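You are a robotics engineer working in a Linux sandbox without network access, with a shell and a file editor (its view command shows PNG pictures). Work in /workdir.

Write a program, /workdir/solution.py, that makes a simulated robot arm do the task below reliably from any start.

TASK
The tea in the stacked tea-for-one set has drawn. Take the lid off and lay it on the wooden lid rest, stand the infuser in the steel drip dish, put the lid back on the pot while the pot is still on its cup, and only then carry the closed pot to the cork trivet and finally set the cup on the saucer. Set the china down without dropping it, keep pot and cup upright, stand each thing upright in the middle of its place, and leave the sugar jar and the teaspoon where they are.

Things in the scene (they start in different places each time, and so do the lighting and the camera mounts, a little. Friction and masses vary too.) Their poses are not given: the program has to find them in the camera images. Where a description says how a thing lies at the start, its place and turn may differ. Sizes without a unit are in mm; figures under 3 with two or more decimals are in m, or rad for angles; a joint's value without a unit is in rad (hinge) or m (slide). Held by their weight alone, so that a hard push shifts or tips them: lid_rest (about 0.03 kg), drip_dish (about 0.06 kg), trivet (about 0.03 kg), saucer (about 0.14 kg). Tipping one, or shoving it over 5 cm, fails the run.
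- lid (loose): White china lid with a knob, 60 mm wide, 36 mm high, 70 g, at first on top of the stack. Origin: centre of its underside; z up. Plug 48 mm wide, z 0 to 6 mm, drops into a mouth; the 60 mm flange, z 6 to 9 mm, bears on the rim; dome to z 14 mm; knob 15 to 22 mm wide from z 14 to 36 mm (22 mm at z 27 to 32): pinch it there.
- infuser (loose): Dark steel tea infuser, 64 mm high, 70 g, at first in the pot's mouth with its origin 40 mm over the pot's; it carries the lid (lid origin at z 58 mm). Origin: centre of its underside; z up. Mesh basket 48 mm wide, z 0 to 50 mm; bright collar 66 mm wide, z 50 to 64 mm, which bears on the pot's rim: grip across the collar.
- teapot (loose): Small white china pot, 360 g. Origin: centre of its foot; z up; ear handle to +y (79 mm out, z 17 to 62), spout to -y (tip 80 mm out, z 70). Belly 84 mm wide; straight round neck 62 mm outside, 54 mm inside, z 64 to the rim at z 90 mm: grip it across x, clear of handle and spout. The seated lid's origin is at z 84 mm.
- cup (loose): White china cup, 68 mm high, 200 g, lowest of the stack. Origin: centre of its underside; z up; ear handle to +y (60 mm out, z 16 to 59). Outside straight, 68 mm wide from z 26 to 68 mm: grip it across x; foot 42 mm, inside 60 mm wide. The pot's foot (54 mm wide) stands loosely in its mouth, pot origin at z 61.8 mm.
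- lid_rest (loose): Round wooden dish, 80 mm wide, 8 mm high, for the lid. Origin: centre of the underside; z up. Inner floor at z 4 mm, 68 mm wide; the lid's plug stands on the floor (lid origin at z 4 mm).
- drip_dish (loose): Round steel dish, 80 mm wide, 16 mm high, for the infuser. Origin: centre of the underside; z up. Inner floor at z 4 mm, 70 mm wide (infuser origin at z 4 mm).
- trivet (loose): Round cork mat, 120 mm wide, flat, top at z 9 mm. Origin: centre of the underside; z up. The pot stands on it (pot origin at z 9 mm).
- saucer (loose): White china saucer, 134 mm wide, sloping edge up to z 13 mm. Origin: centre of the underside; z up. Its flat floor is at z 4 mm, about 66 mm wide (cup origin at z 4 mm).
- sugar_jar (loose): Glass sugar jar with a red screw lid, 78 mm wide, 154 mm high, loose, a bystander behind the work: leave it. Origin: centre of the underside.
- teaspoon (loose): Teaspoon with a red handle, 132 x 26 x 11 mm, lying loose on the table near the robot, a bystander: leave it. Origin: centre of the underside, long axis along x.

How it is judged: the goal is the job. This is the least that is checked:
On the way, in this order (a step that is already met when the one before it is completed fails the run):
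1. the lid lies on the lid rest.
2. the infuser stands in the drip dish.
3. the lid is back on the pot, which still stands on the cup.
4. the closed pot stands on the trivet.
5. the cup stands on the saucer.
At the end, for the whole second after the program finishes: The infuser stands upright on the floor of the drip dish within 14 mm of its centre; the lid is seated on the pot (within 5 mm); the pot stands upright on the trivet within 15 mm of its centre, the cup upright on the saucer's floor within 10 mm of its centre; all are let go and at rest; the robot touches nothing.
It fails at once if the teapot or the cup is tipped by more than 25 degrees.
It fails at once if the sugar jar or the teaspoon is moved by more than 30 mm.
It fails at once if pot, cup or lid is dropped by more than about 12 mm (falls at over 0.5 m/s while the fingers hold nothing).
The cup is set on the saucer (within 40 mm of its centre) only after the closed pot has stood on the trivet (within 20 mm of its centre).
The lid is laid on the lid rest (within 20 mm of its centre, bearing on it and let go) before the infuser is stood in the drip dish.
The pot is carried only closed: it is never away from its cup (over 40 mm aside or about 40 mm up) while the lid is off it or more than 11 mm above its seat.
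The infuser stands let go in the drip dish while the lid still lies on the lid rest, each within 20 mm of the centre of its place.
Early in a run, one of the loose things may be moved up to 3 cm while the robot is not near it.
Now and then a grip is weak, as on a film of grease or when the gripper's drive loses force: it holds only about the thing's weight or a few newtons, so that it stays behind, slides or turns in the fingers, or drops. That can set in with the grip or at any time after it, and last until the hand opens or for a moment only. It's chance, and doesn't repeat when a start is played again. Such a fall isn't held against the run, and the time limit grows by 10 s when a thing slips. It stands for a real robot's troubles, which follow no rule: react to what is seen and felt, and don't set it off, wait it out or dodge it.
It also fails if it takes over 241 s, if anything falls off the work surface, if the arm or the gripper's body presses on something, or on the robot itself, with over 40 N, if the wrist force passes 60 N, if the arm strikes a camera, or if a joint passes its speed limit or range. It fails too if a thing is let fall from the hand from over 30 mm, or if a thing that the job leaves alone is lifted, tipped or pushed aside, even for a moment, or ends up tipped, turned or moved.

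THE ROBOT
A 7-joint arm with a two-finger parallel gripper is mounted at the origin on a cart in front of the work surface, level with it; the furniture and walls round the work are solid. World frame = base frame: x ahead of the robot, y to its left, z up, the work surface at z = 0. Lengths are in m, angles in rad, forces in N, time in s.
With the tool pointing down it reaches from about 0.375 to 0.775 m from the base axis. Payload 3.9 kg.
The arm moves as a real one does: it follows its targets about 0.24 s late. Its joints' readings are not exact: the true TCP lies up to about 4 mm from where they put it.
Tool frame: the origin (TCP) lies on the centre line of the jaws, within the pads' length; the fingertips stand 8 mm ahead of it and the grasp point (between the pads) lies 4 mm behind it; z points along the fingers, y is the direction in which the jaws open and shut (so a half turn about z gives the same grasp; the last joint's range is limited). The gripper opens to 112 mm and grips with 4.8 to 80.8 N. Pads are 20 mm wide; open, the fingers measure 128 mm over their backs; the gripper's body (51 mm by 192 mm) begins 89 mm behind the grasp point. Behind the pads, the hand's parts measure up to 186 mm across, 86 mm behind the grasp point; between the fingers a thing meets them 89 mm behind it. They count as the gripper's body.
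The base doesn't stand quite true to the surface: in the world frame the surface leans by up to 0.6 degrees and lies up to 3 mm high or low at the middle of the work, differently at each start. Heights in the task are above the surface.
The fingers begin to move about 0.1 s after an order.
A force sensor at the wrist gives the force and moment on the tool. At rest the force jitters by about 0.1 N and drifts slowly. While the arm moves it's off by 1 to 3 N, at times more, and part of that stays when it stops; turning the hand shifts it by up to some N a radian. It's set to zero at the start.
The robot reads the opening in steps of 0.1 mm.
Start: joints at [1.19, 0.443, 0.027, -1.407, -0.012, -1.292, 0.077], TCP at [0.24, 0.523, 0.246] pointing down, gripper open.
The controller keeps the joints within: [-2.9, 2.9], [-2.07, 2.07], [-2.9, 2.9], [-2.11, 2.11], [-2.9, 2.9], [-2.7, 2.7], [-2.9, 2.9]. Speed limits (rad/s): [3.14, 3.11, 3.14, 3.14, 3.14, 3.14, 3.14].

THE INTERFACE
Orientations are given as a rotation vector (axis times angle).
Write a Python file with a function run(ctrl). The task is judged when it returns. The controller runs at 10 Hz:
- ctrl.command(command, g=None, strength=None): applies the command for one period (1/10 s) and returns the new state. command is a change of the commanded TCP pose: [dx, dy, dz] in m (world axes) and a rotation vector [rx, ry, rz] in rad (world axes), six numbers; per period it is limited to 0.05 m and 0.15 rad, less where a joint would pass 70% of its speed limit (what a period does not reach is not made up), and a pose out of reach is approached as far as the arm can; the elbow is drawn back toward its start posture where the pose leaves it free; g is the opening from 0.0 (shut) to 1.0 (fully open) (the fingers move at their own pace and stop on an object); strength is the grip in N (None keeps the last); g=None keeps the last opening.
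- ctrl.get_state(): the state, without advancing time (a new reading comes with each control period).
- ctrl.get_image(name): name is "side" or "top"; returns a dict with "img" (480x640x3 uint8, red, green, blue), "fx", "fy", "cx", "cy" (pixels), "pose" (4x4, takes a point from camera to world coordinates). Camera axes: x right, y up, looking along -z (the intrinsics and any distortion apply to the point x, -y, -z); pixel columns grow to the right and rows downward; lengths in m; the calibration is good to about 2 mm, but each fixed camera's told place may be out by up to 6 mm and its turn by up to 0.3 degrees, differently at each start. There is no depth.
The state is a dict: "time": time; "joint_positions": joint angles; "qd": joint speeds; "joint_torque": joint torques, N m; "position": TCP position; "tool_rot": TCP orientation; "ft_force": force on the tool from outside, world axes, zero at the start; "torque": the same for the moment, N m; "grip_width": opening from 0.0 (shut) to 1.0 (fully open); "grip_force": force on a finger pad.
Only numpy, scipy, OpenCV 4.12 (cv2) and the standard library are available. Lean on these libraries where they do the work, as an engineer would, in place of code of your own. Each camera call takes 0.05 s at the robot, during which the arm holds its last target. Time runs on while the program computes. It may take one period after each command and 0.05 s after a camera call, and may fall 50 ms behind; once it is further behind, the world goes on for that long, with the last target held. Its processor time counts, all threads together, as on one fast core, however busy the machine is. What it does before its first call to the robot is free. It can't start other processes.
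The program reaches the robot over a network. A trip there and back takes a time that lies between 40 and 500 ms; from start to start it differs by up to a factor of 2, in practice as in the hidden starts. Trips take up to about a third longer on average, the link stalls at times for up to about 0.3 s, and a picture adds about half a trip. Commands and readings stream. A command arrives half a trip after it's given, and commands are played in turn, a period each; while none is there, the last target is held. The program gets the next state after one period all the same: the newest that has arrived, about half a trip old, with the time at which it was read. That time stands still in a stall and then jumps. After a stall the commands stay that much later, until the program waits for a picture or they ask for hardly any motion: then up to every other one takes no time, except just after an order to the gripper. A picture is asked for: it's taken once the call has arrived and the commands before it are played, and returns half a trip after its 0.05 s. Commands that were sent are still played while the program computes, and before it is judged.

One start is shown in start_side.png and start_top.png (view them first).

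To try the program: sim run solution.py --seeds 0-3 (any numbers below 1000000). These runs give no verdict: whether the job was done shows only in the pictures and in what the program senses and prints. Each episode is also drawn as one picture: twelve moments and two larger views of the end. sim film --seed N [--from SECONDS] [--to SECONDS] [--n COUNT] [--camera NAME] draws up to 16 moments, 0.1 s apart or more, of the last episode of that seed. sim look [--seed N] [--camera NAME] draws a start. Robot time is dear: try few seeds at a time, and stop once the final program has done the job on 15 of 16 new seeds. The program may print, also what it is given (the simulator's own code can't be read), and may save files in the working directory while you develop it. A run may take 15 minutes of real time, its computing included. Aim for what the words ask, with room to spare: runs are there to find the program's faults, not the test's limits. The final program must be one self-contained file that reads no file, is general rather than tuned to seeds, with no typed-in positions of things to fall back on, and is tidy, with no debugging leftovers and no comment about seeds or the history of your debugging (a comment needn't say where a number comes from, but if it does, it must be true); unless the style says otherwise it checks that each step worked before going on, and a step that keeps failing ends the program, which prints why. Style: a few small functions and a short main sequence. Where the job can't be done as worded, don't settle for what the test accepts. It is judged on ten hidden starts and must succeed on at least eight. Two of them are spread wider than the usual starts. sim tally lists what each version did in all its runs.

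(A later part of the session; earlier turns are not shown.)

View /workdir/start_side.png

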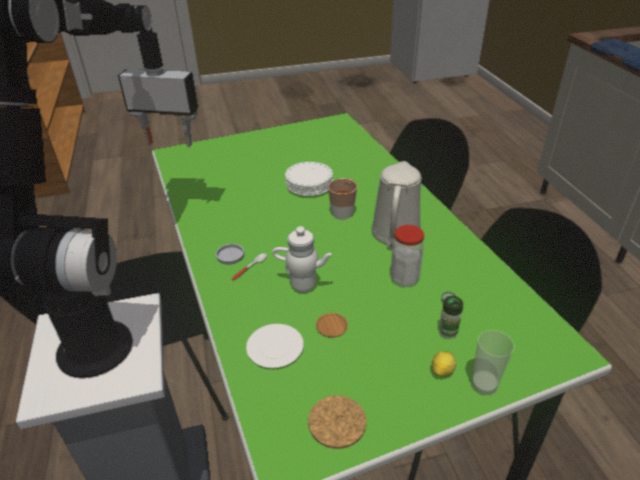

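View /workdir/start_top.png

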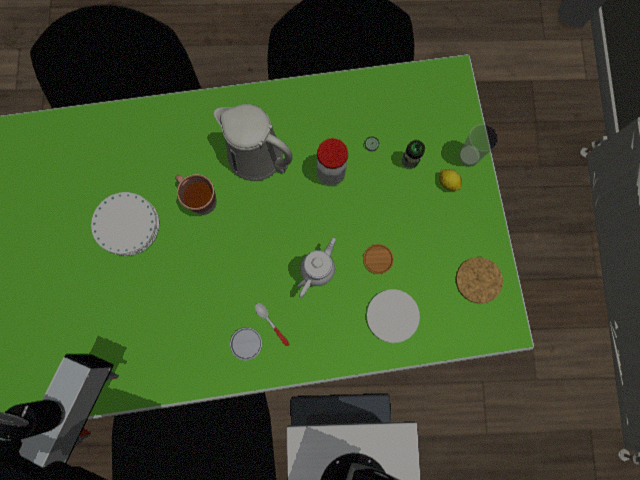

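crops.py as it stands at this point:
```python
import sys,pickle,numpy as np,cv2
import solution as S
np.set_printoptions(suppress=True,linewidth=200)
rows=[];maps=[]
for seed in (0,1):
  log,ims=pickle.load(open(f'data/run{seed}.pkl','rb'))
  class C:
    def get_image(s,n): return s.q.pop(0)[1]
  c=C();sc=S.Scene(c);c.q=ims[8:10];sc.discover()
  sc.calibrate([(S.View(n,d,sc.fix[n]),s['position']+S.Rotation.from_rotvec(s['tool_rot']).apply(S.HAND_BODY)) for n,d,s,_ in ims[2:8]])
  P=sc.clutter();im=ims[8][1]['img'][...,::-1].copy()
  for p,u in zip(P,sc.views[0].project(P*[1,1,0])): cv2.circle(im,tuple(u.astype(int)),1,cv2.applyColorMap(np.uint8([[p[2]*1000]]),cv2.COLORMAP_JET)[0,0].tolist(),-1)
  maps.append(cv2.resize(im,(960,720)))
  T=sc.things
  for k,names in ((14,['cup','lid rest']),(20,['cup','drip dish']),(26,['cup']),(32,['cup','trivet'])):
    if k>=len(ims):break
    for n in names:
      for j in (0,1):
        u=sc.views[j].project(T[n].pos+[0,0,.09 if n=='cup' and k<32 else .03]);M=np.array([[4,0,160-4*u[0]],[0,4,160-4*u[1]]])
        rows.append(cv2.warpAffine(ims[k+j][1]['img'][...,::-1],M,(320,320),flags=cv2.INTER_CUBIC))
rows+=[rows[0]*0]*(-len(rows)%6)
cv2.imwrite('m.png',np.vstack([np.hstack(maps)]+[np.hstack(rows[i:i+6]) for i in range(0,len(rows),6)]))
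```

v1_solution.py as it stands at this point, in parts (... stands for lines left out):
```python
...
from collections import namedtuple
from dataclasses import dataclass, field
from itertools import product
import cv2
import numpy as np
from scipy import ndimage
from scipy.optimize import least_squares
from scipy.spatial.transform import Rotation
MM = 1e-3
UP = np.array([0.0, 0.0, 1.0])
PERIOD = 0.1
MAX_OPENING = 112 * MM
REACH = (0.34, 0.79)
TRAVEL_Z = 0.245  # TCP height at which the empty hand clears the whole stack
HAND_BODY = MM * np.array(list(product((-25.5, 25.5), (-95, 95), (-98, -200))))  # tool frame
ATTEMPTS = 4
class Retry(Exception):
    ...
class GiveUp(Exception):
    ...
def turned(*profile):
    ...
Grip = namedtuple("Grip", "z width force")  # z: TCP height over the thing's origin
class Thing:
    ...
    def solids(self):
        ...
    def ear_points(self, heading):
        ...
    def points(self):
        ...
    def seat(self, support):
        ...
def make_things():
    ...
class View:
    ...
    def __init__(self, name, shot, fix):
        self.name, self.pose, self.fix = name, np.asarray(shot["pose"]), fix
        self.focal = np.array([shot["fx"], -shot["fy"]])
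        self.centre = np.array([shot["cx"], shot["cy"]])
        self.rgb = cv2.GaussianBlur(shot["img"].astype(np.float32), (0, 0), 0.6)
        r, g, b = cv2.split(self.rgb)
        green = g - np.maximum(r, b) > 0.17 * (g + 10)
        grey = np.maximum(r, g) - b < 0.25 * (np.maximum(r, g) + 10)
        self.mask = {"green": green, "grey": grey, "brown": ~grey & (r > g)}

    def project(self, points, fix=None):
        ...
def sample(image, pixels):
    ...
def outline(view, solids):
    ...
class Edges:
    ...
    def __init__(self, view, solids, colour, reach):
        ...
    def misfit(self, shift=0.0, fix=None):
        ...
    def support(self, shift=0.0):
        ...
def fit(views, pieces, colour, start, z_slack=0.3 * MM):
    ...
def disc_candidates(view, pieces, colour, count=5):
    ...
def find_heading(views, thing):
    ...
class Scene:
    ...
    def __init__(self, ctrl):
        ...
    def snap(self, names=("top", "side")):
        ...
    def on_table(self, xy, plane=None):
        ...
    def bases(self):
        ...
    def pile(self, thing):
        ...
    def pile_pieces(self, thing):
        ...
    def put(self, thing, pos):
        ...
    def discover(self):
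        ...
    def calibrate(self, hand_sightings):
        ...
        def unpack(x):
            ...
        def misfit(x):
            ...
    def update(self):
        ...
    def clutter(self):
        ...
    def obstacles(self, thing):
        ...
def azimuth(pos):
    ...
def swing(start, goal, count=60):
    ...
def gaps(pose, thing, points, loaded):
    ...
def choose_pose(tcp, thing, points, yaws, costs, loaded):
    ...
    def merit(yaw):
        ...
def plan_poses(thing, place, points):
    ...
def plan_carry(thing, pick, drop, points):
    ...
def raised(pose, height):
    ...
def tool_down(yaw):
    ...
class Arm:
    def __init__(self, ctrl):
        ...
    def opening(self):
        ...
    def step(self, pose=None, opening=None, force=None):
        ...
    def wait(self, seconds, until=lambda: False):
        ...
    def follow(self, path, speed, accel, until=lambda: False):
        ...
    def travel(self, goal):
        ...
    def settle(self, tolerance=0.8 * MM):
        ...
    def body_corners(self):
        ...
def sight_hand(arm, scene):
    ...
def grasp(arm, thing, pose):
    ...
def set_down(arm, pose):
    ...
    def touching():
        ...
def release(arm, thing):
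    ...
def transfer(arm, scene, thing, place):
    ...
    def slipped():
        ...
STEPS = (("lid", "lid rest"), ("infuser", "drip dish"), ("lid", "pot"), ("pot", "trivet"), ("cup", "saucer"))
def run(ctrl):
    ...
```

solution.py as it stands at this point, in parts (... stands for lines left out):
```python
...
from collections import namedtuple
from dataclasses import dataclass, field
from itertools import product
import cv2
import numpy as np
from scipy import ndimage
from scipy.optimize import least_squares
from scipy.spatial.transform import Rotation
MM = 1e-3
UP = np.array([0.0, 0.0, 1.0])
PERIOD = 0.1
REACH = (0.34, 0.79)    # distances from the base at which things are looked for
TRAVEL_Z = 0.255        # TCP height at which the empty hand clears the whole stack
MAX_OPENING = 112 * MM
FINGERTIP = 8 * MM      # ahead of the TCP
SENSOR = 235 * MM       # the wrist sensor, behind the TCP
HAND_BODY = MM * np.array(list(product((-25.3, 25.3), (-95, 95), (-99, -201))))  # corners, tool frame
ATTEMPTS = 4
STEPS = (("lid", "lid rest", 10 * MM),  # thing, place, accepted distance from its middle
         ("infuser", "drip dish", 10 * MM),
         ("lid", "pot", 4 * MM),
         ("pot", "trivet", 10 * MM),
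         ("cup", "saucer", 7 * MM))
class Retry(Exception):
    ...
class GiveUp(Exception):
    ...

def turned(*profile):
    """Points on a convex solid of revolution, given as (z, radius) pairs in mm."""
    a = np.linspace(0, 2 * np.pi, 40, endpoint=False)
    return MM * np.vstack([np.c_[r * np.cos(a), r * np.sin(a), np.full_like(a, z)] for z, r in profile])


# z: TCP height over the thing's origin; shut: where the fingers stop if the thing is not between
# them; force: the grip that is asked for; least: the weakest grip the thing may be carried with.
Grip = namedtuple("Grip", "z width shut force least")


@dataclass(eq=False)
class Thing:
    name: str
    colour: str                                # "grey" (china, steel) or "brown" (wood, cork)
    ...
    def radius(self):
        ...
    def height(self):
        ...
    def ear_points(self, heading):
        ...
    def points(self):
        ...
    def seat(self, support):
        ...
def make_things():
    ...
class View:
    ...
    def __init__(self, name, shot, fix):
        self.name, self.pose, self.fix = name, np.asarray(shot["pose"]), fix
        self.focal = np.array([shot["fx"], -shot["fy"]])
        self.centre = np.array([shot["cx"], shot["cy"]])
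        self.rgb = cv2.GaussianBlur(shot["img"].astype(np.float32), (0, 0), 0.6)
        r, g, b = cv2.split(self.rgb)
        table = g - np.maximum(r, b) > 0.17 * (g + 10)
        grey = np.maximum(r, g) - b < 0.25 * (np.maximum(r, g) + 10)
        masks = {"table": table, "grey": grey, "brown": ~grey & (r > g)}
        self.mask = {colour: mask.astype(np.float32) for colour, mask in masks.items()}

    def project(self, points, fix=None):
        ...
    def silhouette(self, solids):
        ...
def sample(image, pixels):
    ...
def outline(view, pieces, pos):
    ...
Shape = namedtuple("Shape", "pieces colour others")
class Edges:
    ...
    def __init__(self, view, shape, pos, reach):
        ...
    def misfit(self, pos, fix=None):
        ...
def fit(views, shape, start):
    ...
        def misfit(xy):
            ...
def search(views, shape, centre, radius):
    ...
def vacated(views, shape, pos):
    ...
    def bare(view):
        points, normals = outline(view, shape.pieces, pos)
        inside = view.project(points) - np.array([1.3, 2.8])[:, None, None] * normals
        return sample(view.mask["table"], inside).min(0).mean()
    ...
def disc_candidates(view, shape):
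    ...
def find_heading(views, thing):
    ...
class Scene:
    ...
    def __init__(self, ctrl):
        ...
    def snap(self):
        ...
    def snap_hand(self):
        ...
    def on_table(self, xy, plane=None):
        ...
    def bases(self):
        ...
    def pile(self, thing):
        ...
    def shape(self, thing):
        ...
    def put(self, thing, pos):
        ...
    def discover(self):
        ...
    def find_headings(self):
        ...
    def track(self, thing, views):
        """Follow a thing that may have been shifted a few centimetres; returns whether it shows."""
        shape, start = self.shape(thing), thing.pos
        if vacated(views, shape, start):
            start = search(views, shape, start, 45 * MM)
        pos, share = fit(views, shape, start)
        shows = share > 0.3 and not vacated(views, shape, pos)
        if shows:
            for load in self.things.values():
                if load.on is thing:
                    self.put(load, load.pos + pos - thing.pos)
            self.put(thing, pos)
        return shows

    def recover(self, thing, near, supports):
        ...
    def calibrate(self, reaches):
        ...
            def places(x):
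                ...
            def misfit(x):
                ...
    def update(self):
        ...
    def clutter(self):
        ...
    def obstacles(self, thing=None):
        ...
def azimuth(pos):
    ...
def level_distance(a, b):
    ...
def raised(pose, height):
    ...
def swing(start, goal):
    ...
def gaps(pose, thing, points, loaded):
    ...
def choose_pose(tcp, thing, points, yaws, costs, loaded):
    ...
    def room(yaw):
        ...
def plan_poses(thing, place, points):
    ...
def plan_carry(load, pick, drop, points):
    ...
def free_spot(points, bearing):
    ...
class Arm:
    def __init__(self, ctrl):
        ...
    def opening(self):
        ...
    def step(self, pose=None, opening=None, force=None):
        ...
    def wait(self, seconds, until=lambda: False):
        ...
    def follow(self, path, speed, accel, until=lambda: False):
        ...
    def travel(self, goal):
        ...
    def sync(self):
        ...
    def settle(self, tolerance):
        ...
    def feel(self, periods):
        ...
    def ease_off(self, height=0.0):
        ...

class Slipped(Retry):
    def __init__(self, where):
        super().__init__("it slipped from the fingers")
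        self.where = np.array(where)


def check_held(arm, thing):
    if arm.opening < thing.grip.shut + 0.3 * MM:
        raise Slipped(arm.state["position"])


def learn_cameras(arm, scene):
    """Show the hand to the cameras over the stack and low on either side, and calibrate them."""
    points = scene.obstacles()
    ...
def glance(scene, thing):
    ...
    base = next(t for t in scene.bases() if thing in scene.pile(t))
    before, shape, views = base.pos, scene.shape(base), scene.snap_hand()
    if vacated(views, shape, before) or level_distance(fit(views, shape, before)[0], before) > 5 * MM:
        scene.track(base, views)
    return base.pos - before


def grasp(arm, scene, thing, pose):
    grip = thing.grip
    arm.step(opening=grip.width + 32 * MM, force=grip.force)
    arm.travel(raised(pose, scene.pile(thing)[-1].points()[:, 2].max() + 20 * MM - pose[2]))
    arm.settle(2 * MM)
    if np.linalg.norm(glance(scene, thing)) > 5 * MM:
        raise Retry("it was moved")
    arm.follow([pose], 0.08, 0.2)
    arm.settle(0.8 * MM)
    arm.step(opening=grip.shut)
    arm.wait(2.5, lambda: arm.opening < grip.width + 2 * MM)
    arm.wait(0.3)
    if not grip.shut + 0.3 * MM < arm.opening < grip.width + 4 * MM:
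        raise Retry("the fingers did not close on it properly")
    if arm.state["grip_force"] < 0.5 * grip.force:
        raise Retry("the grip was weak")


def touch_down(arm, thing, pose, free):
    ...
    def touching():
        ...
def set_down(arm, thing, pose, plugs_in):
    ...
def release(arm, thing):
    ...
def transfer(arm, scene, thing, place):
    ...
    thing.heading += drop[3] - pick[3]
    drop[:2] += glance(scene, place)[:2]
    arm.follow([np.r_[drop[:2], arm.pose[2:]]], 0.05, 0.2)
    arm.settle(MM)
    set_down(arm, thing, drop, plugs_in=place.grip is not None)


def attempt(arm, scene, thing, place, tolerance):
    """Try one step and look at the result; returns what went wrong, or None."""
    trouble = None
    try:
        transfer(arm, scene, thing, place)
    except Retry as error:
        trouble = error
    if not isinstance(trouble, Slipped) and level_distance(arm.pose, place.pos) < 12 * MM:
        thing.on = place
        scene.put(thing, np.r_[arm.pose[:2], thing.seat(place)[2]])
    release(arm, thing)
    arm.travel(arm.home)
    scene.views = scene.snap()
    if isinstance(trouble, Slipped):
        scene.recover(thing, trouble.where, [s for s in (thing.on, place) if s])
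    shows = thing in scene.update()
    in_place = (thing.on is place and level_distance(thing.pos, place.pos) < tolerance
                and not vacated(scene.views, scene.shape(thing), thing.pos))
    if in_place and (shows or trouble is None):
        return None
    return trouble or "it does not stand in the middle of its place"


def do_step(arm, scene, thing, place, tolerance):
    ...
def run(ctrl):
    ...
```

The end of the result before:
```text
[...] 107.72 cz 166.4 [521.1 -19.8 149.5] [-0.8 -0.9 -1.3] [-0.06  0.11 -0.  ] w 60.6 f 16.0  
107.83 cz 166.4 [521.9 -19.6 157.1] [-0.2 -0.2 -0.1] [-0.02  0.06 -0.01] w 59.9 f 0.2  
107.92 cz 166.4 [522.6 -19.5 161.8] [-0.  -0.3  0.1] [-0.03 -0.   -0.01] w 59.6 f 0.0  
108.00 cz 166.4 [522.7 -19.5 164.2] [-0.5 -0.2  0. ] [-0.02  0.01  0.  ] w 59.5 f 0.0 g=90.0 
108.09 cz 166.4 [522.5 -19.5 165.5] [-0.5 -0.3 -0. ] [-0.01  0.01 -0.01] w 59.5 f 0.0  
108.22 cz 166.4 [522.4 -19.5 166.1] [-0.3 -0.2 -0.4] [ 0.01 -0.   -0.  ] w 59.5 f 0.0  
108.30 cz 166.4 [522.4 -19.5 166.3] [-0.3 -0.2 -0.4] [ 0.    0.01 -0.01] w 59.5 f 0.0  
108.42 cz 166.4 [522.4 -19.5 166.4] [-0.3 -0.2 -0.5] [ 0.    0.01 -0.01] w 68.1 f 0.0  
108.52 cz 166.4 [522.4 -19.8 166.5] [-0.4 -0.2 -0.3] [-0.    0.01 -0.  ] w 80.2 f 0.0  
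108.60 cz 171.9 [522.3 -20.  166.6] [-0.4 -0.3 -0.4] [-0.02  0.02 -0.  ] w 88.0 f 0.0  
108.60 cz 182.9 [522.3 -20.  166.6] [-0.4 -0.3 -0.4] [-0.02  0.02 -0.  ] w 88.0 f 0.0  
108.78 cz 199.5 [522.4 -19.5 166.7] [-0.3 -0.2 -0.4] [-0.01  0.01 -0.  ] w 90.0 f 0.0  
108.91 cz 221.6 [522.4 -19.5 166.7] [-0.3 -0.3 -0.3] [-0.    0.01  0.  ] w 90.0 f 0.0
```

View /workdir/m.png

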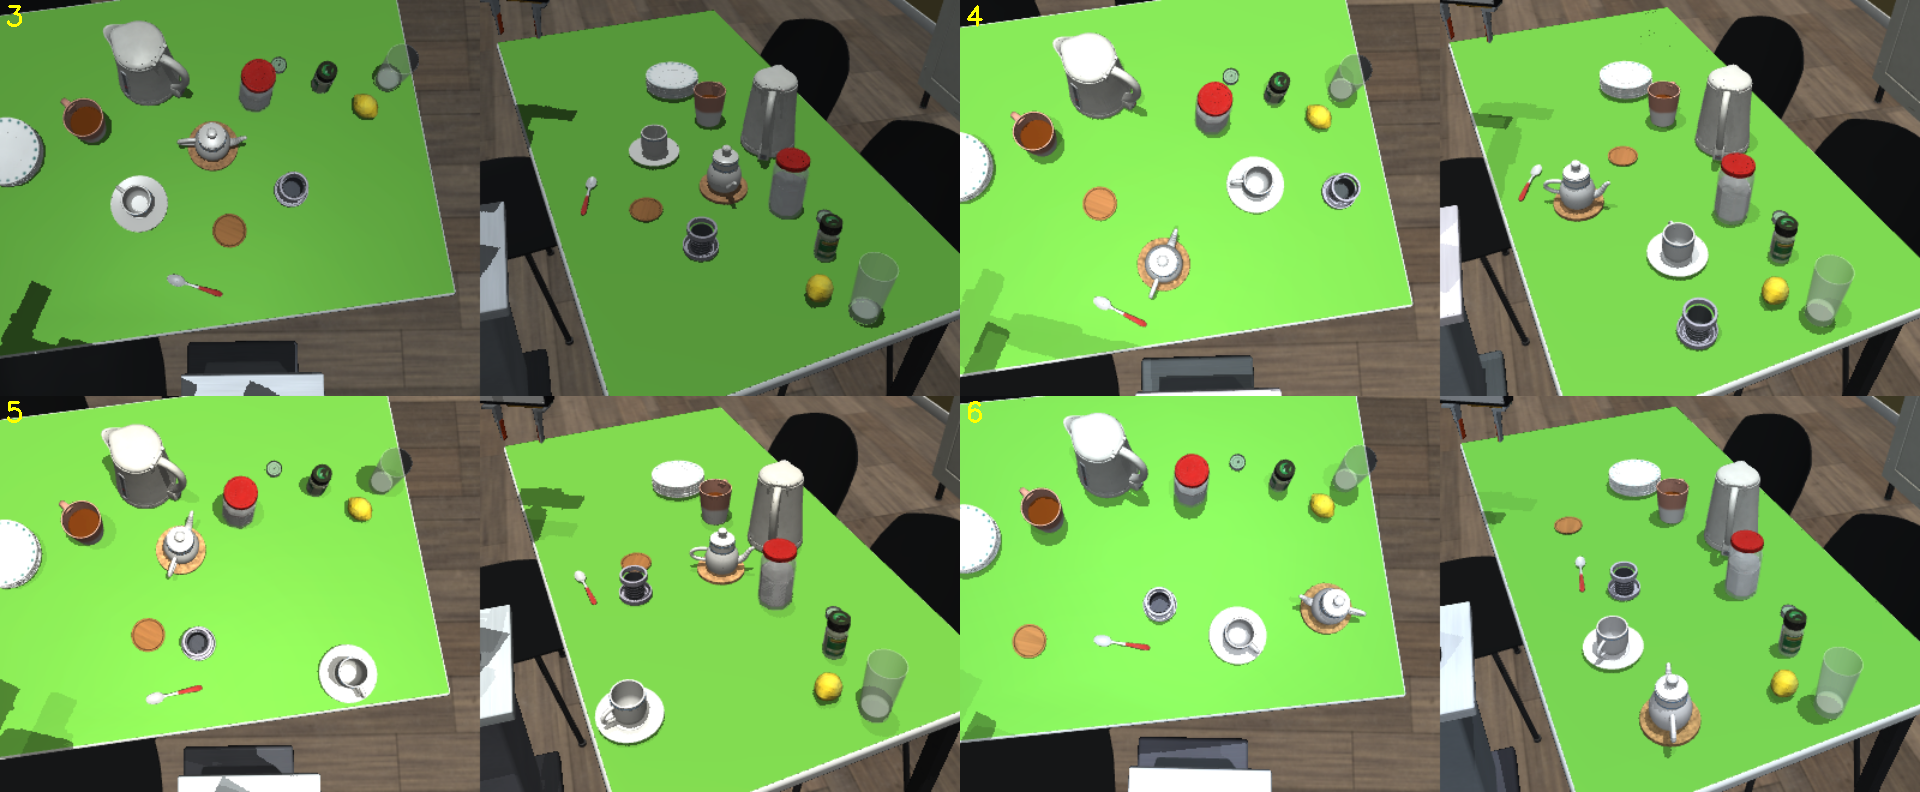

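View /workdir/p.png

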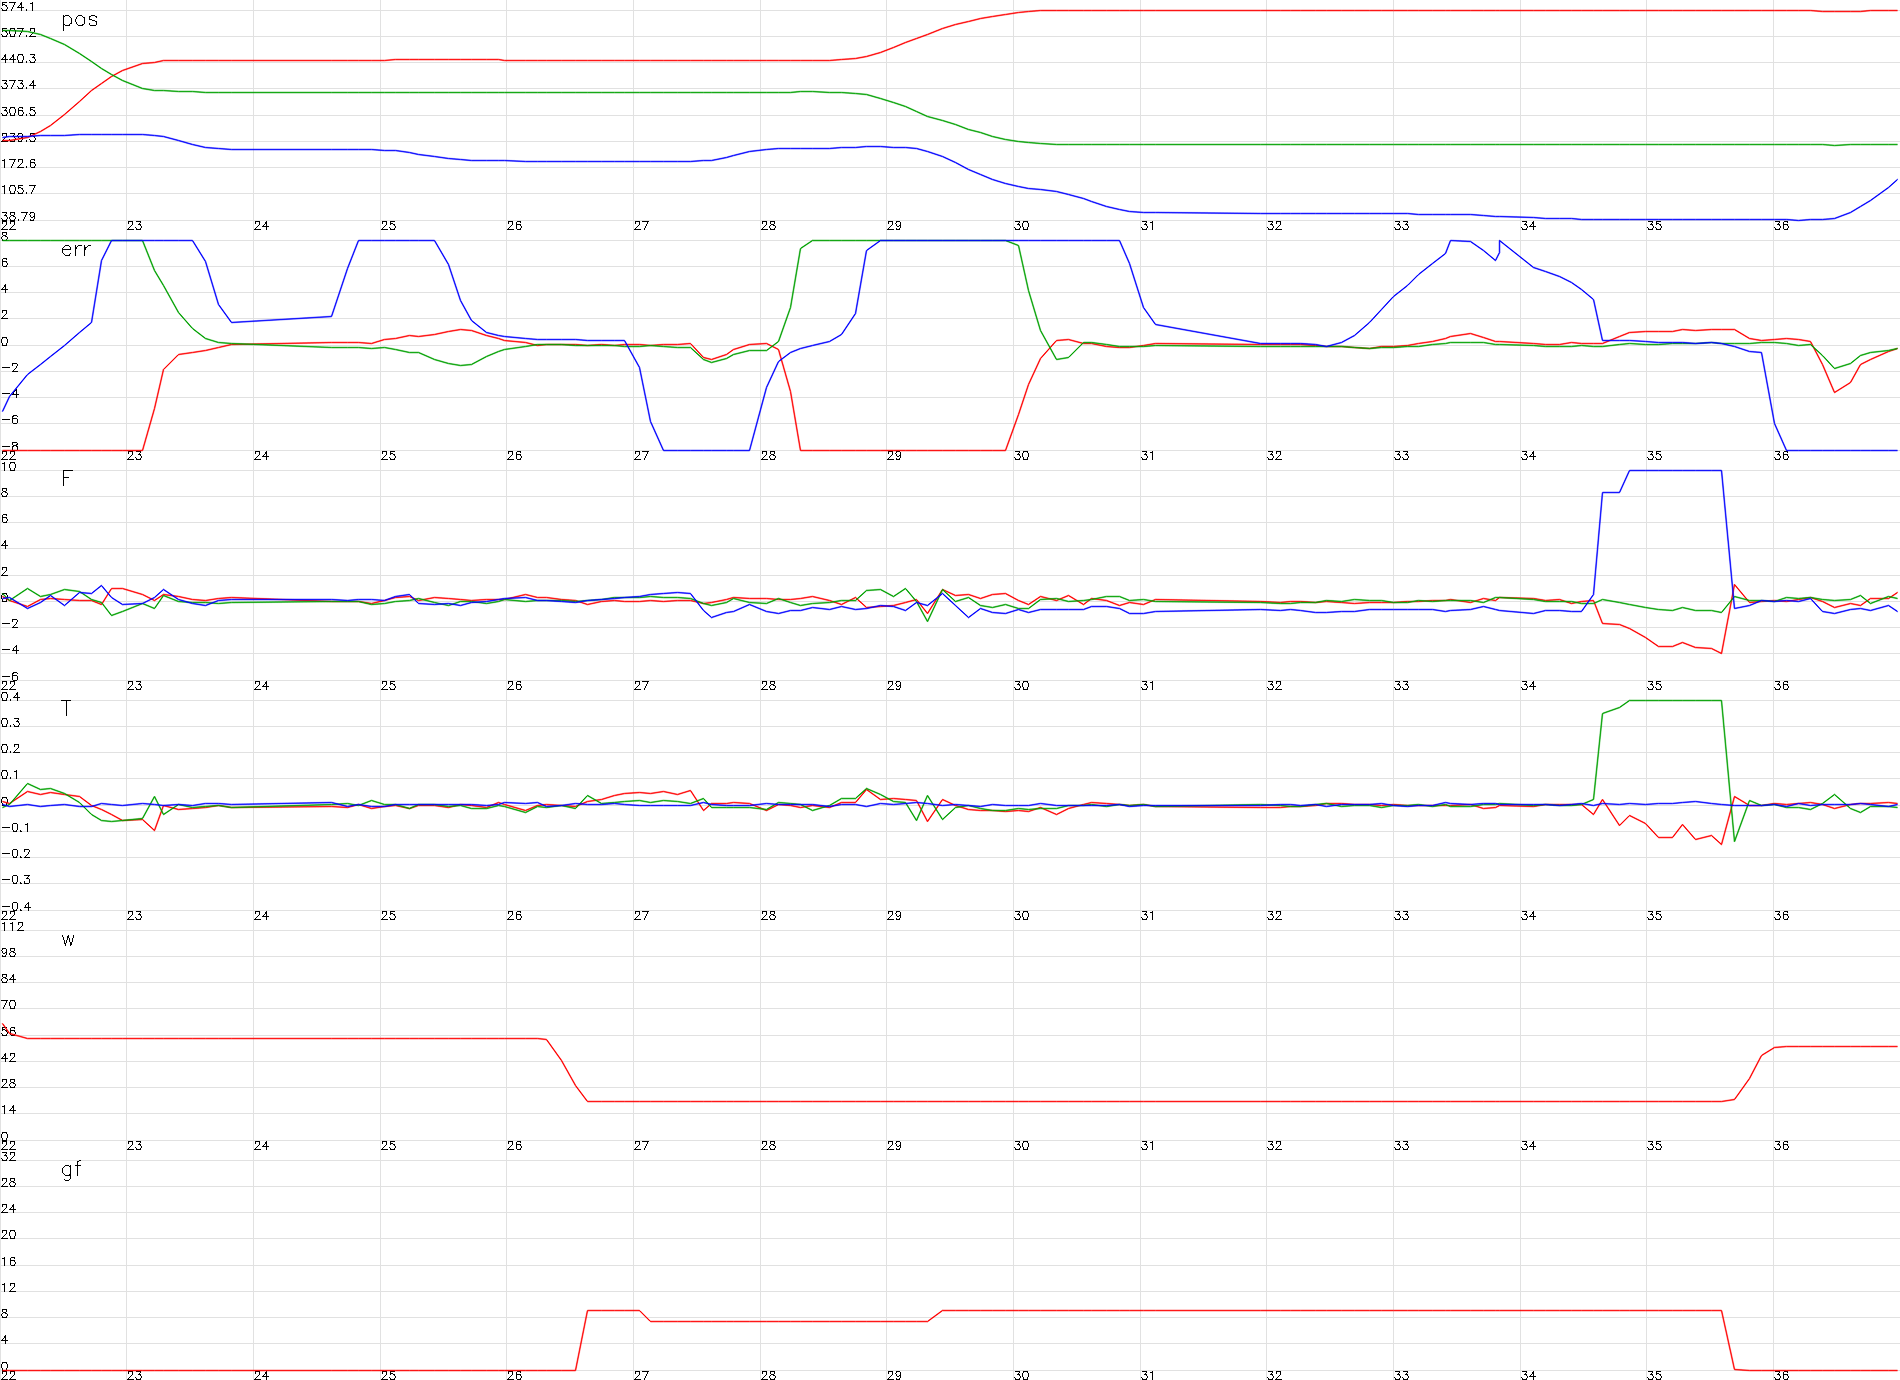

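```bash
cd /workdir; cat > replay.py <<'E'
import sys,pickle,numpy as np
import solution as S
np.set_printoptions(suppress=True,precision=1,linewidth=200)
class Replay:
  def __init__(s,seed):
    s.log,s.ims=pickle.load(open(f'data/run{seed}.pkl','rb'));s.i=s.k=0
  def get_state(s): return s.s
  def get_image(s,n):
    m,d,s.s,i=s.ims[s.k];s.k+=1;assert m==n and abs(i-s.i)<15,(i,s.i);s.i=i;return d
  def command(s,*a): s.s=s.log[min(s.i,len(s.log)-1)];s.i+=1;return s.s
rng=np.random.default_rng(0)
gl=S.glance
def glance(sc,thing):
  r=gl(sc,thing);views=[h[0] for h in sc.hand_sightings[-2:]];sc.snap_hand=lambda:views
  base=next(t for t in sc.bases() if thing in sc.pile(t));P={t:t.pos.copy() for t in sc.things.values()};e=[]
  for d in (8,12,16,20,20,25,25,30,30,30):
    a=rng.uniform(0,6.28);sh=d*1e-3*np.array([np.cos(a),np.sin(a),0]);sc.put(base,base.pos+sh)
    gl(sc,thing);e.append(np.linalg.norm(base.pos-P[base])*1e3)
    for t in P:t.pos=P[t].copy()
  del sc.snap_hand;print('   ',thing.name,np.array(e));return r
up=S.Scene.update
def update(sc):
  r=up(sc)
  if len(sc.hand_sightings)<12:
    P={t:t.pos.copy() for t in sc.things.values()};o={}
    for b in sc.bases():
      e=[]
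      if b.on: continue
      for d in (8,12,16,20,25,30,30,33):
        a=rng.uniform(0,6.28);sh=d*1e-3*np.array([np.cos(a),np.sin(a),0])
        for t in sc.bases():
          if t is b or t.on is b: sc.put(t,t.pos+sh)
        sc.track(b,sc.views);e.append(np.linalg.norm(b.pos-P[b])*1e3)
        for t in P:t.pos=P[t].copy()
      o[b.name]=round(float(max(e)),1)
    print('    home',o)
  return r
if __name__=='__main__':
  S.glance=glance;S.Scene.update=update
  for s in sys.argv[1:]: print(s);S.run(Replay(s))
E
time python3 replay.py 3 4 5 6
```

```text
3
    home {'lid rest': 0.2, 'drip dish': 0.0, 'trivet': 0.0, 'saucer': 0.1, 'cup': 0.0}
    lid [0.5 0.6 0.5 0.5 0.6 0.6 0.5 0.5 0.6 0.5]
    lid rest [ 1.8  1.7  1.7  1.7  1.7  1.8  1.7  1.7 30.   1.7]
    home {'lid rest': 1.3, 'drip dish': 0.0, 'trivet': 0.0, 'saucer': 0.1, 'cup': 0.0}
 51.5 s  lid to lid rest: done
    infuser [0.4 0.4 0.4 0.4 0.4 0.4 0.4 0.4 0.4 0.4]
 67.1 s  infuser to drip dish: the grip was weak
    infuser [0.2 0.2 0.2 0.2 0.1 0.2 0.2 0.2 0.1 0.2]
    drip dish [0.5 0.5 0.5 0.5 0.5 0.5 0.5 0.5 0.5 0.5]
 95.3 s  infuser to drip dish: done
    lid [1.2 1.3 1.2 1.2 1.3 1.3 1.2 1.2 1.1 1.1]
    pot [0.3 0.2 0.2 0.2 0.3 0.2 0.2 0.2 0.3 0.3]
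122.1 s  lid to pot: done
    pot [0.3 0.3 0.3 0.3 0.3 0.3 0.3 0.3 0.3 0.3]
    trivet [0.3 0.3 0.3 0.3 0.3 0.3 0.3 0.3 0.3 0.3]
150.9 s  pot to trivet: done
    cup [0.3 0.4 0.4 0.4 0.4 0.4 0.4 0.4 0.4 0.4]
167.6 s  cup to saucer: the grip was weak
    cup [0.2 0.2 0.2 0.2 0.2 0.2 0.2 0.2 0.3 0.2]
184.7 s  cup to saucer: it slipped from the fingers
    cup [ 0.4  0.4  0.4 20.   0.4  0.4  0.4  0.4  0.4  0.4]
    saucer [0.1 0.1 0.1 0.1 0.1 0.1 0.1 0.1 0.1 0.1]
215.2 s  cup to saucer: done
4
    home {'lid rest': 0.1, 'drip dish': 0.0, 'trivet': 0.0, 'saucer': 0.0, 'cup': 0.0}
    lid [0.3 0.3 0.3 0.3 0.3 0.3 0.3 0.3 0.3 0.3]
    lid rest [2.2 2.2 2.2 2.2 2.2 2.2 2.2 2.2 2.2 2.2]
    home {'lid rest': 1.2, 'drip dish': 0.0, 'trivet': 0.0, 'saucer': 0.0, 'cup': 0.0}
 38.8 s  lid to lid rest: done
    infuser [0.3 0.3 0.3 0.3 0.3 0.3 0.3 0.3 0.3 0.3]
    drip dish [1.1 1.1 1.1 1.1 1.1 1.1 1.1 1.1 1.1 1.1]
 65.5 s  infuser to drip dish: done
    lid [0.4 0.4 0.4 0.4 0.4 0.4 0.4 0.4 0.4 0.4]
    pot [0.2 0.2 0.2 0.2 0.2 0.2 0.2 0.2 0.2 0.2]
 87.6 s  lid to pot: done
    pot [0.1 0.1 0.1 0.1 0.1 0.1 0.1 0.1 0.1 0.1]
    trivet [ 0.7  0.7  0.7  0.7  0.7  0.7  0.7 30.   0.7  0.7]
112.6 s  pot to trivet: done
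    cup [0.3 0.3 0.3 0.3 0.3 0.3 0.3 0.3 0.3 0.3]
    saucer [0.4 0.4 0.4 0.4 0.4 0.4 0.4 0.4 0.4 0.4]
139.8 s  cup to saucer: done
5
    home {'lid rest': 0.2, 'drip dish': 0.0, 'trivet': 0.0, 'saucer': 0.1, 'cup': 0.0}
    lid [0.5 0.5 0.5 0.5 0.6 0.6 0.5 0.5 0.6 0.6]
    lid rest [1.7 1.7 1.7 1.8 1.7 1.7 1.7 1.7 1.7 1.7]
    home {'lid rest': 1.7, 'drip dish': 0.0, 'trivet': 0.0, 'saucer': 0.1, 'cup': 0.0}
 46.7 s  lid to lid rest: done
    infuser [0.8 0.7 0.8 0.8 0.8 0.8 0.8 0.8 0.8 0.7]
    drip dish [0.3 0.3 0.3 0.3 0.3 0.3 0.3 0.3 0.3 0.3]
 74.0 s  infuser to drip dish: done
    lid [0.4 0.4 0.3 0.3 0.3 0.3 0.3 0.3 0.3 0.3]
    pot [0.3 0.3 0.3 0.3 0.3 0.3 0.3 0.3 0.3 0.3]
 97.7 s  lid to pot: done
    pot [0.4 0.4 0.5 0.5 0.4 0.4 0.4 0.5 0.4 0.4]
111.6 s  pot to trivet: it slipped from the fingers
    pot [1.  0.9 0.9 0.9 0.9 0.9 0.9 0.9 0.9 0.9]
    trivet [0.5 0.5 0.5 0.5 0.5 0.5 0.5 0.5 0.5 0.5]
140.5 s  pot to trivet: done
    cup [0.7 0.7 0.7 0.7 0.7 0.7 0.7 0.7 0.7 0.7]
    saucer [0.8 0.8 0.8 0.8 0.8 0.8 0.8 0.8 0.8 0.8]
164.9 s  cup to saucer: done
6
    home {'lid rest': 0.1, 'drip dish': 0.0, 'trivet': 0.0, 'saucer': 0.0, 'cup': 0.0}
    lid [ 8. 12. 16. 20. 20. 25. 25. 30. 30. 30.]
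    lid rest [1.8 1.8 1.8 1.8 1.9 1.8 1.8 1.8 1.8 1.8]
    home {'lid rest': 1.8, 'drip dish': 0.0, 'trivet': 0.0, 'saucer': 0.0, 'cup': 0.1}
 48.6 s  lid to lid rest: done
    infuser [ 8. 12. 16. 20. 20. 25. 25. 30. 30. 30.]
    drip dish [ 8. 12. 16. 20. 20. 25. 25. 30. 30. 30.]
 75.0 s  infuser to drip dish: done
    lid [0.3 0.3 0.3 0.3 0.3 0.3 0.3 0.3 0.3 0.3]
    pot [ 8. 12. 16. 20. 20. 25. 25. 30. 30. 30.]
101.4 s  lid to pot: done
    pot [ 8. 12. 16. 20. 20. 25. 25. 30. 30. 30.]
    trivet [ 8. 12. 16. 20. 20. 25. 25. 30. 30. 30.]
126.2 s  pot to trivet: done
    cup [ 8. 12. 16. 20. 20. 25. 25. 30. 30. 30.]
    saucer [ 8. 12. 16. 20. 20. 25. 25. 30. 30. 30.]
151.6 s  cup to saucer: done

real	0m54.904s
user	1m18.141s
sys	0m0.711s
```

```bash
cd /workdir; cat > t6.py <<'E'
from replay import *
import cv2
out=[]
def g2(sc,thing):
  r=gl(sc,thing);views=[h[0] for h in sc.hand_sightings[-2:]];base=next(t for t in sc.bases() if thing in sc.pile(t));sh=sc.shape(base)
  print(thing.name,[S.vacated([v],sh,base.pos) for v in views],[round(S.fit([v],sh,base.pos)[1],2) for v in views],S.fit(views,sh,base.pos)[1])
  for v in views:
    u=v.project(base.pos+[0,0,.05]);M=np.array([[2.5,0,160-2.5*u[0]],[0,2.5,160-2.5*u[1]]]);out.append(cv2.warpAffine(v.rgb[...,::-1],M,(320,320)))
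  return r
S.glance=g2;S.run(Replay(6))
cv2.imwrite('m.png',np.vstack([np.hstack(out[i:i+6]) for i in range(0,18,6)]))
E
python3 t6.py 2>/dev/null
```

View /workdir/m.png

```text
lid [np.True_, np.False_] [np.float64(0.01), np.float64(0.7)] 0.43209876543209874
lid rest [np.False_, np.False_] [np.float64(0.6), np.float64(0.64)] 0.6035502958579881
 48.6 s  lid to lid rest: done
infuser [np.True_, np.False_] [np.float64(0.0), np.float64(0.71)] 0.4201954397394137
drip dish [np.True_, np.False_] [np.float64(0.38), np.float64(0.81)] 0.5879120879120879
 75.0 s  infuser to drip dish: done
lid [np.False_, np.False_] [np.float64(0.55), np.float64(0.94)] 0.7352941176470589
pot [np.True_, np.False_] [np.float64(0.0), np.float64(0.68)] 0.39655172413793105
101.4 s  lid to pot: done
pot [np.True_, np.False_] [np.float64(0.03), np.float64(0.72)] 0.4072948328267477
trivet [np.True_, np.False_] [np.float64(0.48), np.float64(0.75)] 0.6293929712460063
126.2 s  pot to trivet: done
cup [np.True_, np.False_] [np.float64(0.0), np.float64(0.95)] 0.52
saucer [np.True_, np.False_] [np.float64(0.27), np.float64(0.79)] 0.5203761755485894
151.6 s  cup to saucer: done
```

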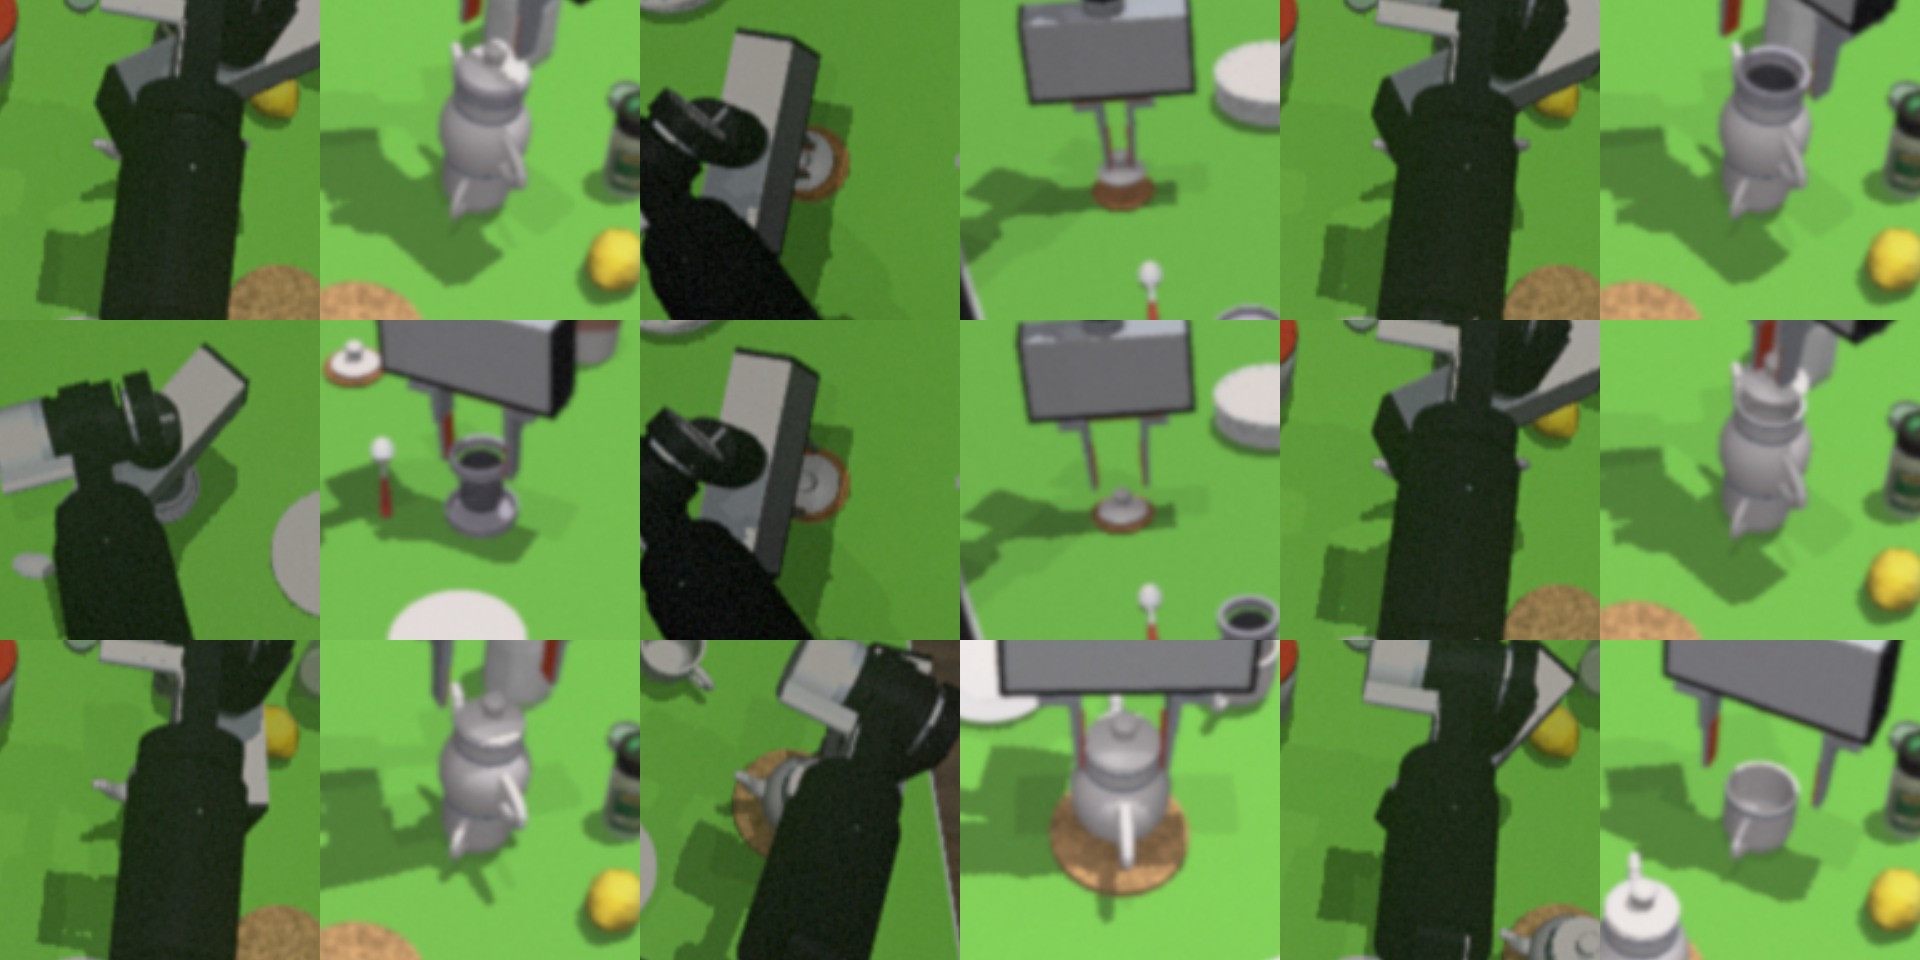

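```bash
cd /workdir; python3 - <<'E'
t=open('solution.py').read()
def rep(a,b):
    global t
    assert t.count(a)==1,a
    t=t.replace(a,b)
rep('''        table = g - np.maximum(r, b) > 0.17 * (g + 10)
''','''        green = g - np.maximum(r, b)
        table = green > 0.17 * (g + 10)
        bare = table & (green > 18)  # surely table, not something dark under green glare
''')
rep('masks = {"table": table, "grey"','masks = {"table": table, "bare": bare, "grey"')
rep('return sample(view.mask["table"], inside)','return sample(view.mask["bare"], inside)')
rep("shows = share > 0.3","shows = share > 0.22")
open('solution.py','w').write(t)
E
python3 replay.py 6 3
python3 - <<'E'
t=open('/workdir/solution.py').read()
def rep(a,b):
    global t
    assert t.count(a)==1,a
    t=t.replace(a,b)
rep('''# z: TCP height over the thing's origin; shut: where the fingers stop if the thing is not between
# them; force: the grip that is asked for; least: the weakest grip the thing may be carried with.
Grip = namedtuple("Grip", "z width shut force least")''','''# z: TCP height over the thing's origin; shut: where the fingers stop with nothing between them.
Grip = namedtuple("Grip", "z width shut force")''')
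rep(", 12, 3)",", 12)");rep(", 16, 6)",", 16)");t=t.replace(", 9, 1))",", 9))")
a=t.index("def grasp(");b=t.index("def attempt(")
t=t[:a]+'''def approach(arm, scene, thing, pick):
    """Bring the open hand over a thing and make sure that the thing is still there."""
    arm.step(opening=thing.grip.width + 32 * MM, force=thing.grip.force)
    top = scene.pile(thing)[-1]
    arm.travel(np.r_[pick[:2], top.pos[2] + top.height + 20 * MM, pick[3]])
    arm.settle(2 * MM)
    if np.linalg.norm(glance(scene, thing)) > 5 * MM:
        raise Retry("it was moved")


def close(arm, thing):
    grip = thing.grip
    arm.step(opening=grip.shut)
    arm.wait(2.5, lambda: arm.opening < grip.width + 2 * MM and firm(arm, thing) or empty(arm, thing))
    arm.wait(0.3)
    if empty(arm, thing) or arm.opening > grip.width + 4 * MM:
        raise Retry("the fingers did not close on it properly")


def release(arm, thing):
    arm.step(opening=thing.grip.width + 28 * MM)
    arm.wait(3.0, lambda: arm.opening > thing.grip.width + 12 * MM)


def touch_down(arm, thing, pose, free):
    """Creep down until the load bears on something; returns the force and moment this adds to `free`."""
    def touching():
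        check_held(arm, thing)
        return arm.state["ft_force"][2] > free[2] + 1.1

    if arm.pose[2] > pose[2] + 10 * MM and arm.follow([raised(pose, 5 * MM)], 0.012, 0.04, touching):
        arm.wait(1.0)  # the load hangs low in the fingers, which slide down it as the arm runs out
        arm.ease_off(2 * MM)
        arm.settle(MM)
    if not arm.follow([raised(pose, -9 * MM)], 0.002, 0.04, touching):
        raise Retry("it was not felt to touch down")
    arm.ease_off(-0.3 * MM)
    return arm.feel(6) - free


def set_down(arm, thing, pose, rim=35 * MM):
    """Lower the load by touch; if it lands more than `rim` too high, steer it off what it struck."""
    free, seated = arm.feel(4), pose[2] + rim
    push = touch_down(arm, thing, pose, free)
    for _ in range(ATTEMPTS - 1):
        if arm.pose[2] < seated:
            break
        seated = max(seated, arm.pose[2] - rim)  # a step down counts too, however low the load hangs
        lever = SENSOR + thing.grip.z
        contact = np.array([-push[4] - lever * push[0], push[3] - lever * push[1], 0, 0])
        aside = -2.5 * MM * contact / np.linalg.norm(contact)
        pose, lifted = pose + aside, raised(arm.pose, 7 * MM)
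        arm.follow([lifted, lifted + aside], 0.015, 0.05)
        arm.wait(0.5)
        arm.settle(0.8 * MM)
        push = touch_down(arm, thing, pose, arm.feel(4))
    if arm.pose[2] >= seated:
        raise Retry("it did not drop into its seat")


def lift(arm, thing, pick, clear):
    """Grip a thing and raise it to `clear`; if the grip is felt to weaken, put it back and grip anew."""
    def failing():
        check_held(arm, thing)
        return not firm(arm, thing)

    for _ in range(ATTEMPTS):
        arm.follow([pick], 0.08, 0.2)
        arm.settle(0.8 * MM)
        close(arm, thing)
        if firm(arm, thing):
            if not arm.follow([clear], 0.1, 0.25, failing):
                arm.wait(1.5, lambda: failing() or arm.state["position"][2] > clear[2] - 3 * MM)
            if firm(arm, thing):
                return
            arm.settle(1.5 * MM)
            set_down(arm, thing, pick)
        print(f"         weak grip on the {thing.name}: gripping anew")
        release(arm, thing)
    raise Retry("the grip stays weak")


def carry(arm, scene, thing, place, path, drop):
    """Take the load to just over its place; returns `drop`, shifted if the place has been moved."""
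    overlap = thing.height - thing.grip.z + FINGERTIP
    hover = max(overlap - 2 * MM, 14 * MM)  # so low that a sliding load lands before it leaves the pads
    arm.follow(path, 0.22, 0.4, lambda: check_held(arm, thing))
    arm.follow([raised(drop, hover)], 0.12, 0.25, lambda: check_held(arm, thing))
    arm.settle(1.5 * MM)
    check_held(arm, thing)
    shift = np.r_[glance(scene, place)[:2], 0, 0]
    if np.linalg.norm(shift) > 3 * MM:
        lifted = raised(arm.pose, 15 * MM)
        arm.follow([lifted, lifted + shift, arm.pose + shift], 0.04, 0.2)
        arm.settle(MM)
        return drop + shift
    return drop


def transfer(arm, scene, thing, place):
    """Grip a thing, carry it to its place and lower it until it stands there."""
    points = scene.obstacles(thing)
    pick, drop = plan_poses(thing, place, points)
    path = plan_carry(scene.pile(thing), pick, drop, points)
    approach(arm, scene, thing, pick)
    lift(arm, thing, pick, path[0])
    drop = carry(arm, scene, thing, place, path, drop)
    thing.heading += drop[3] - pick[3]
    if place.grip:  # the lid's plug has to enter the pot's mouth
        set_down(arm, thing, drop, rim=3 * MM)
    else:
        set_down(arm, thing, drop)


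'''+t[b:]
rep('''def check_held(arm, thing):
    if arm.opening < thing.grip.shut + 0.3 * MM:
''','''def empty(arm, thing):
    return arm.opening < thing.grip.shut + 0.3 * MM


def firm(arm, thing):
    return arm.state["grip_force"] > 0.85 * thing.grip.force


def check_held(arm, thing):
    if empty(arm, thing):
''')
rep("and not vacated(scene.views, scene.shape(thing), thing.pos))","and not any(vacated(scene.views, scene.shape(t), t.pos) for t in scene.pile(thing)))")
open('/workdir/solution.py','w').write(t)
E
```

```text
6
    home {'lid rest': 0.1, 'drip dish': 0.0, 'trivet': 0.0, 'saucer': 0.0, 'cup': 0.0}
    lid [0.5 0.5 0.5 0.5 0.5 0.5 0.5 0.5 0.5 0.5]
    lid rest [1.8 1.8 1.8 1.8 1.8 1.8 1.8 1.8 1.8 1.8]
    home {'lid rest': 1.9, 'drip dish': 0.0, 'trivet': 0.0, 'saucer': 0.0, 'cup': 0.1}
 48.6 s  lid to lid rest: done
    infuser [0.7 0.6 0.7 0.7 0.6 0.7 0.7 0.7 0.7 0.7]
    drip dish [0.3 0.3 0.3 0.3 0.3 0.3 0.3 0.3 0.3 0.3]
 75.0 s  infuser to drip dish: done
    lid [0.3 0.4 0.3 0.3 0.3 0.3 0.4 0.3 0.4 0.3]
    pot [0.5 0.5 0.5 0.5 0.5 0.5 0.4 0.4 0.5 0.5]
101.4 s  lid to pot: done
    pot [1.1 1.1 1.1 1.1 1.1 1.1 1.1 1.1 1.1 1.1]
    trivet [0.3 0.3 0.3 0.3 0.3 0.3 0.3 0.3 0.3 0.3]
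126.2 s  pot to trivet: done
    cup [0.  0.  0.  0.  0.  0.  0.1 0.  0.  0. ]
    saucer [0.4 0.4 0.4 0.4 0.4 0.4 0.4 0.4 0.4 0.4]
151.6 s  cup to saucer: done
3
    home {'lid rest': 0.2, 'drip dish': 0.0, 'trivet': 0.0, 'saucer': 0.1, 'cup': 0.0}
    lid [0.5 0.6 0.5 0.6 0.5 0.6 0.6 0.6 0.5 0.5]
    lid rest [1.7 1.7 1.7 1.7 1.7 1.9 1.7 1.7 1.7 1.7]
    home {'lid rest': 1.3, 'drip dish': 0.0, 'trivet': 0.0, 'saucer': 0.1, 'cup': 0.0}
 51.5 s  lid to lid rest: done
    infuser [0.4 0.4 0.4 0.4 0.4 0.4 0.4 0.4 0.4 0.4]
 67.1 s  infuser to drip dish: the grip was weak
    infuser [0.2 0.2 0.2 0.1 0.2 0.2 0.2 0.2 0.2 0.1]
    drip dish [0.5 0.5 0.5 0.5 0.5 0.5 0.5 0.5 0.5 0.6]
 95.3 s  infuser to drip dish: done
    lid [1.3 1.2 1.3 1.2 1.3 1.2 1.2 1.2 1.2 1.2]
    pot [0.2 0.2 0.2 0.3 0.3 0.3 0.3 0.3 0.3 0.3]
122.1 s  lid to pot: done
    pot [0.3 0.3 0.3 0.3 0.3 0.3 0.3 0.3 0.3 0.3]
    trivet [0.3 0.3 0.3 0.3 0.3 0.3 0.3 0.3 0.3 0.3]
150.9 s  pot to trivet: done
    cup [0.4 0.4 0.3 0.4 0.4 0.4 0.4 0.3 0.4 0.4]
167.6 s  cup to saucer: the grip was weak
    cup [0.2 0.2 0.3 0.2 0.2 0.2 0.2 0.3 0.2 0.3]
184.7 s  cup to saucer: it slipped from the fingers
    cup [0.4 0.4 0.4 0.4 0.4 0.4 0.4 0.4 0.4 0.4]
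    saucer [0.1 0.1 0.1 0.1 0.1 0.1 0.1 0.1 0.1 0.1]
215.2 s  cup to saucer: done
```

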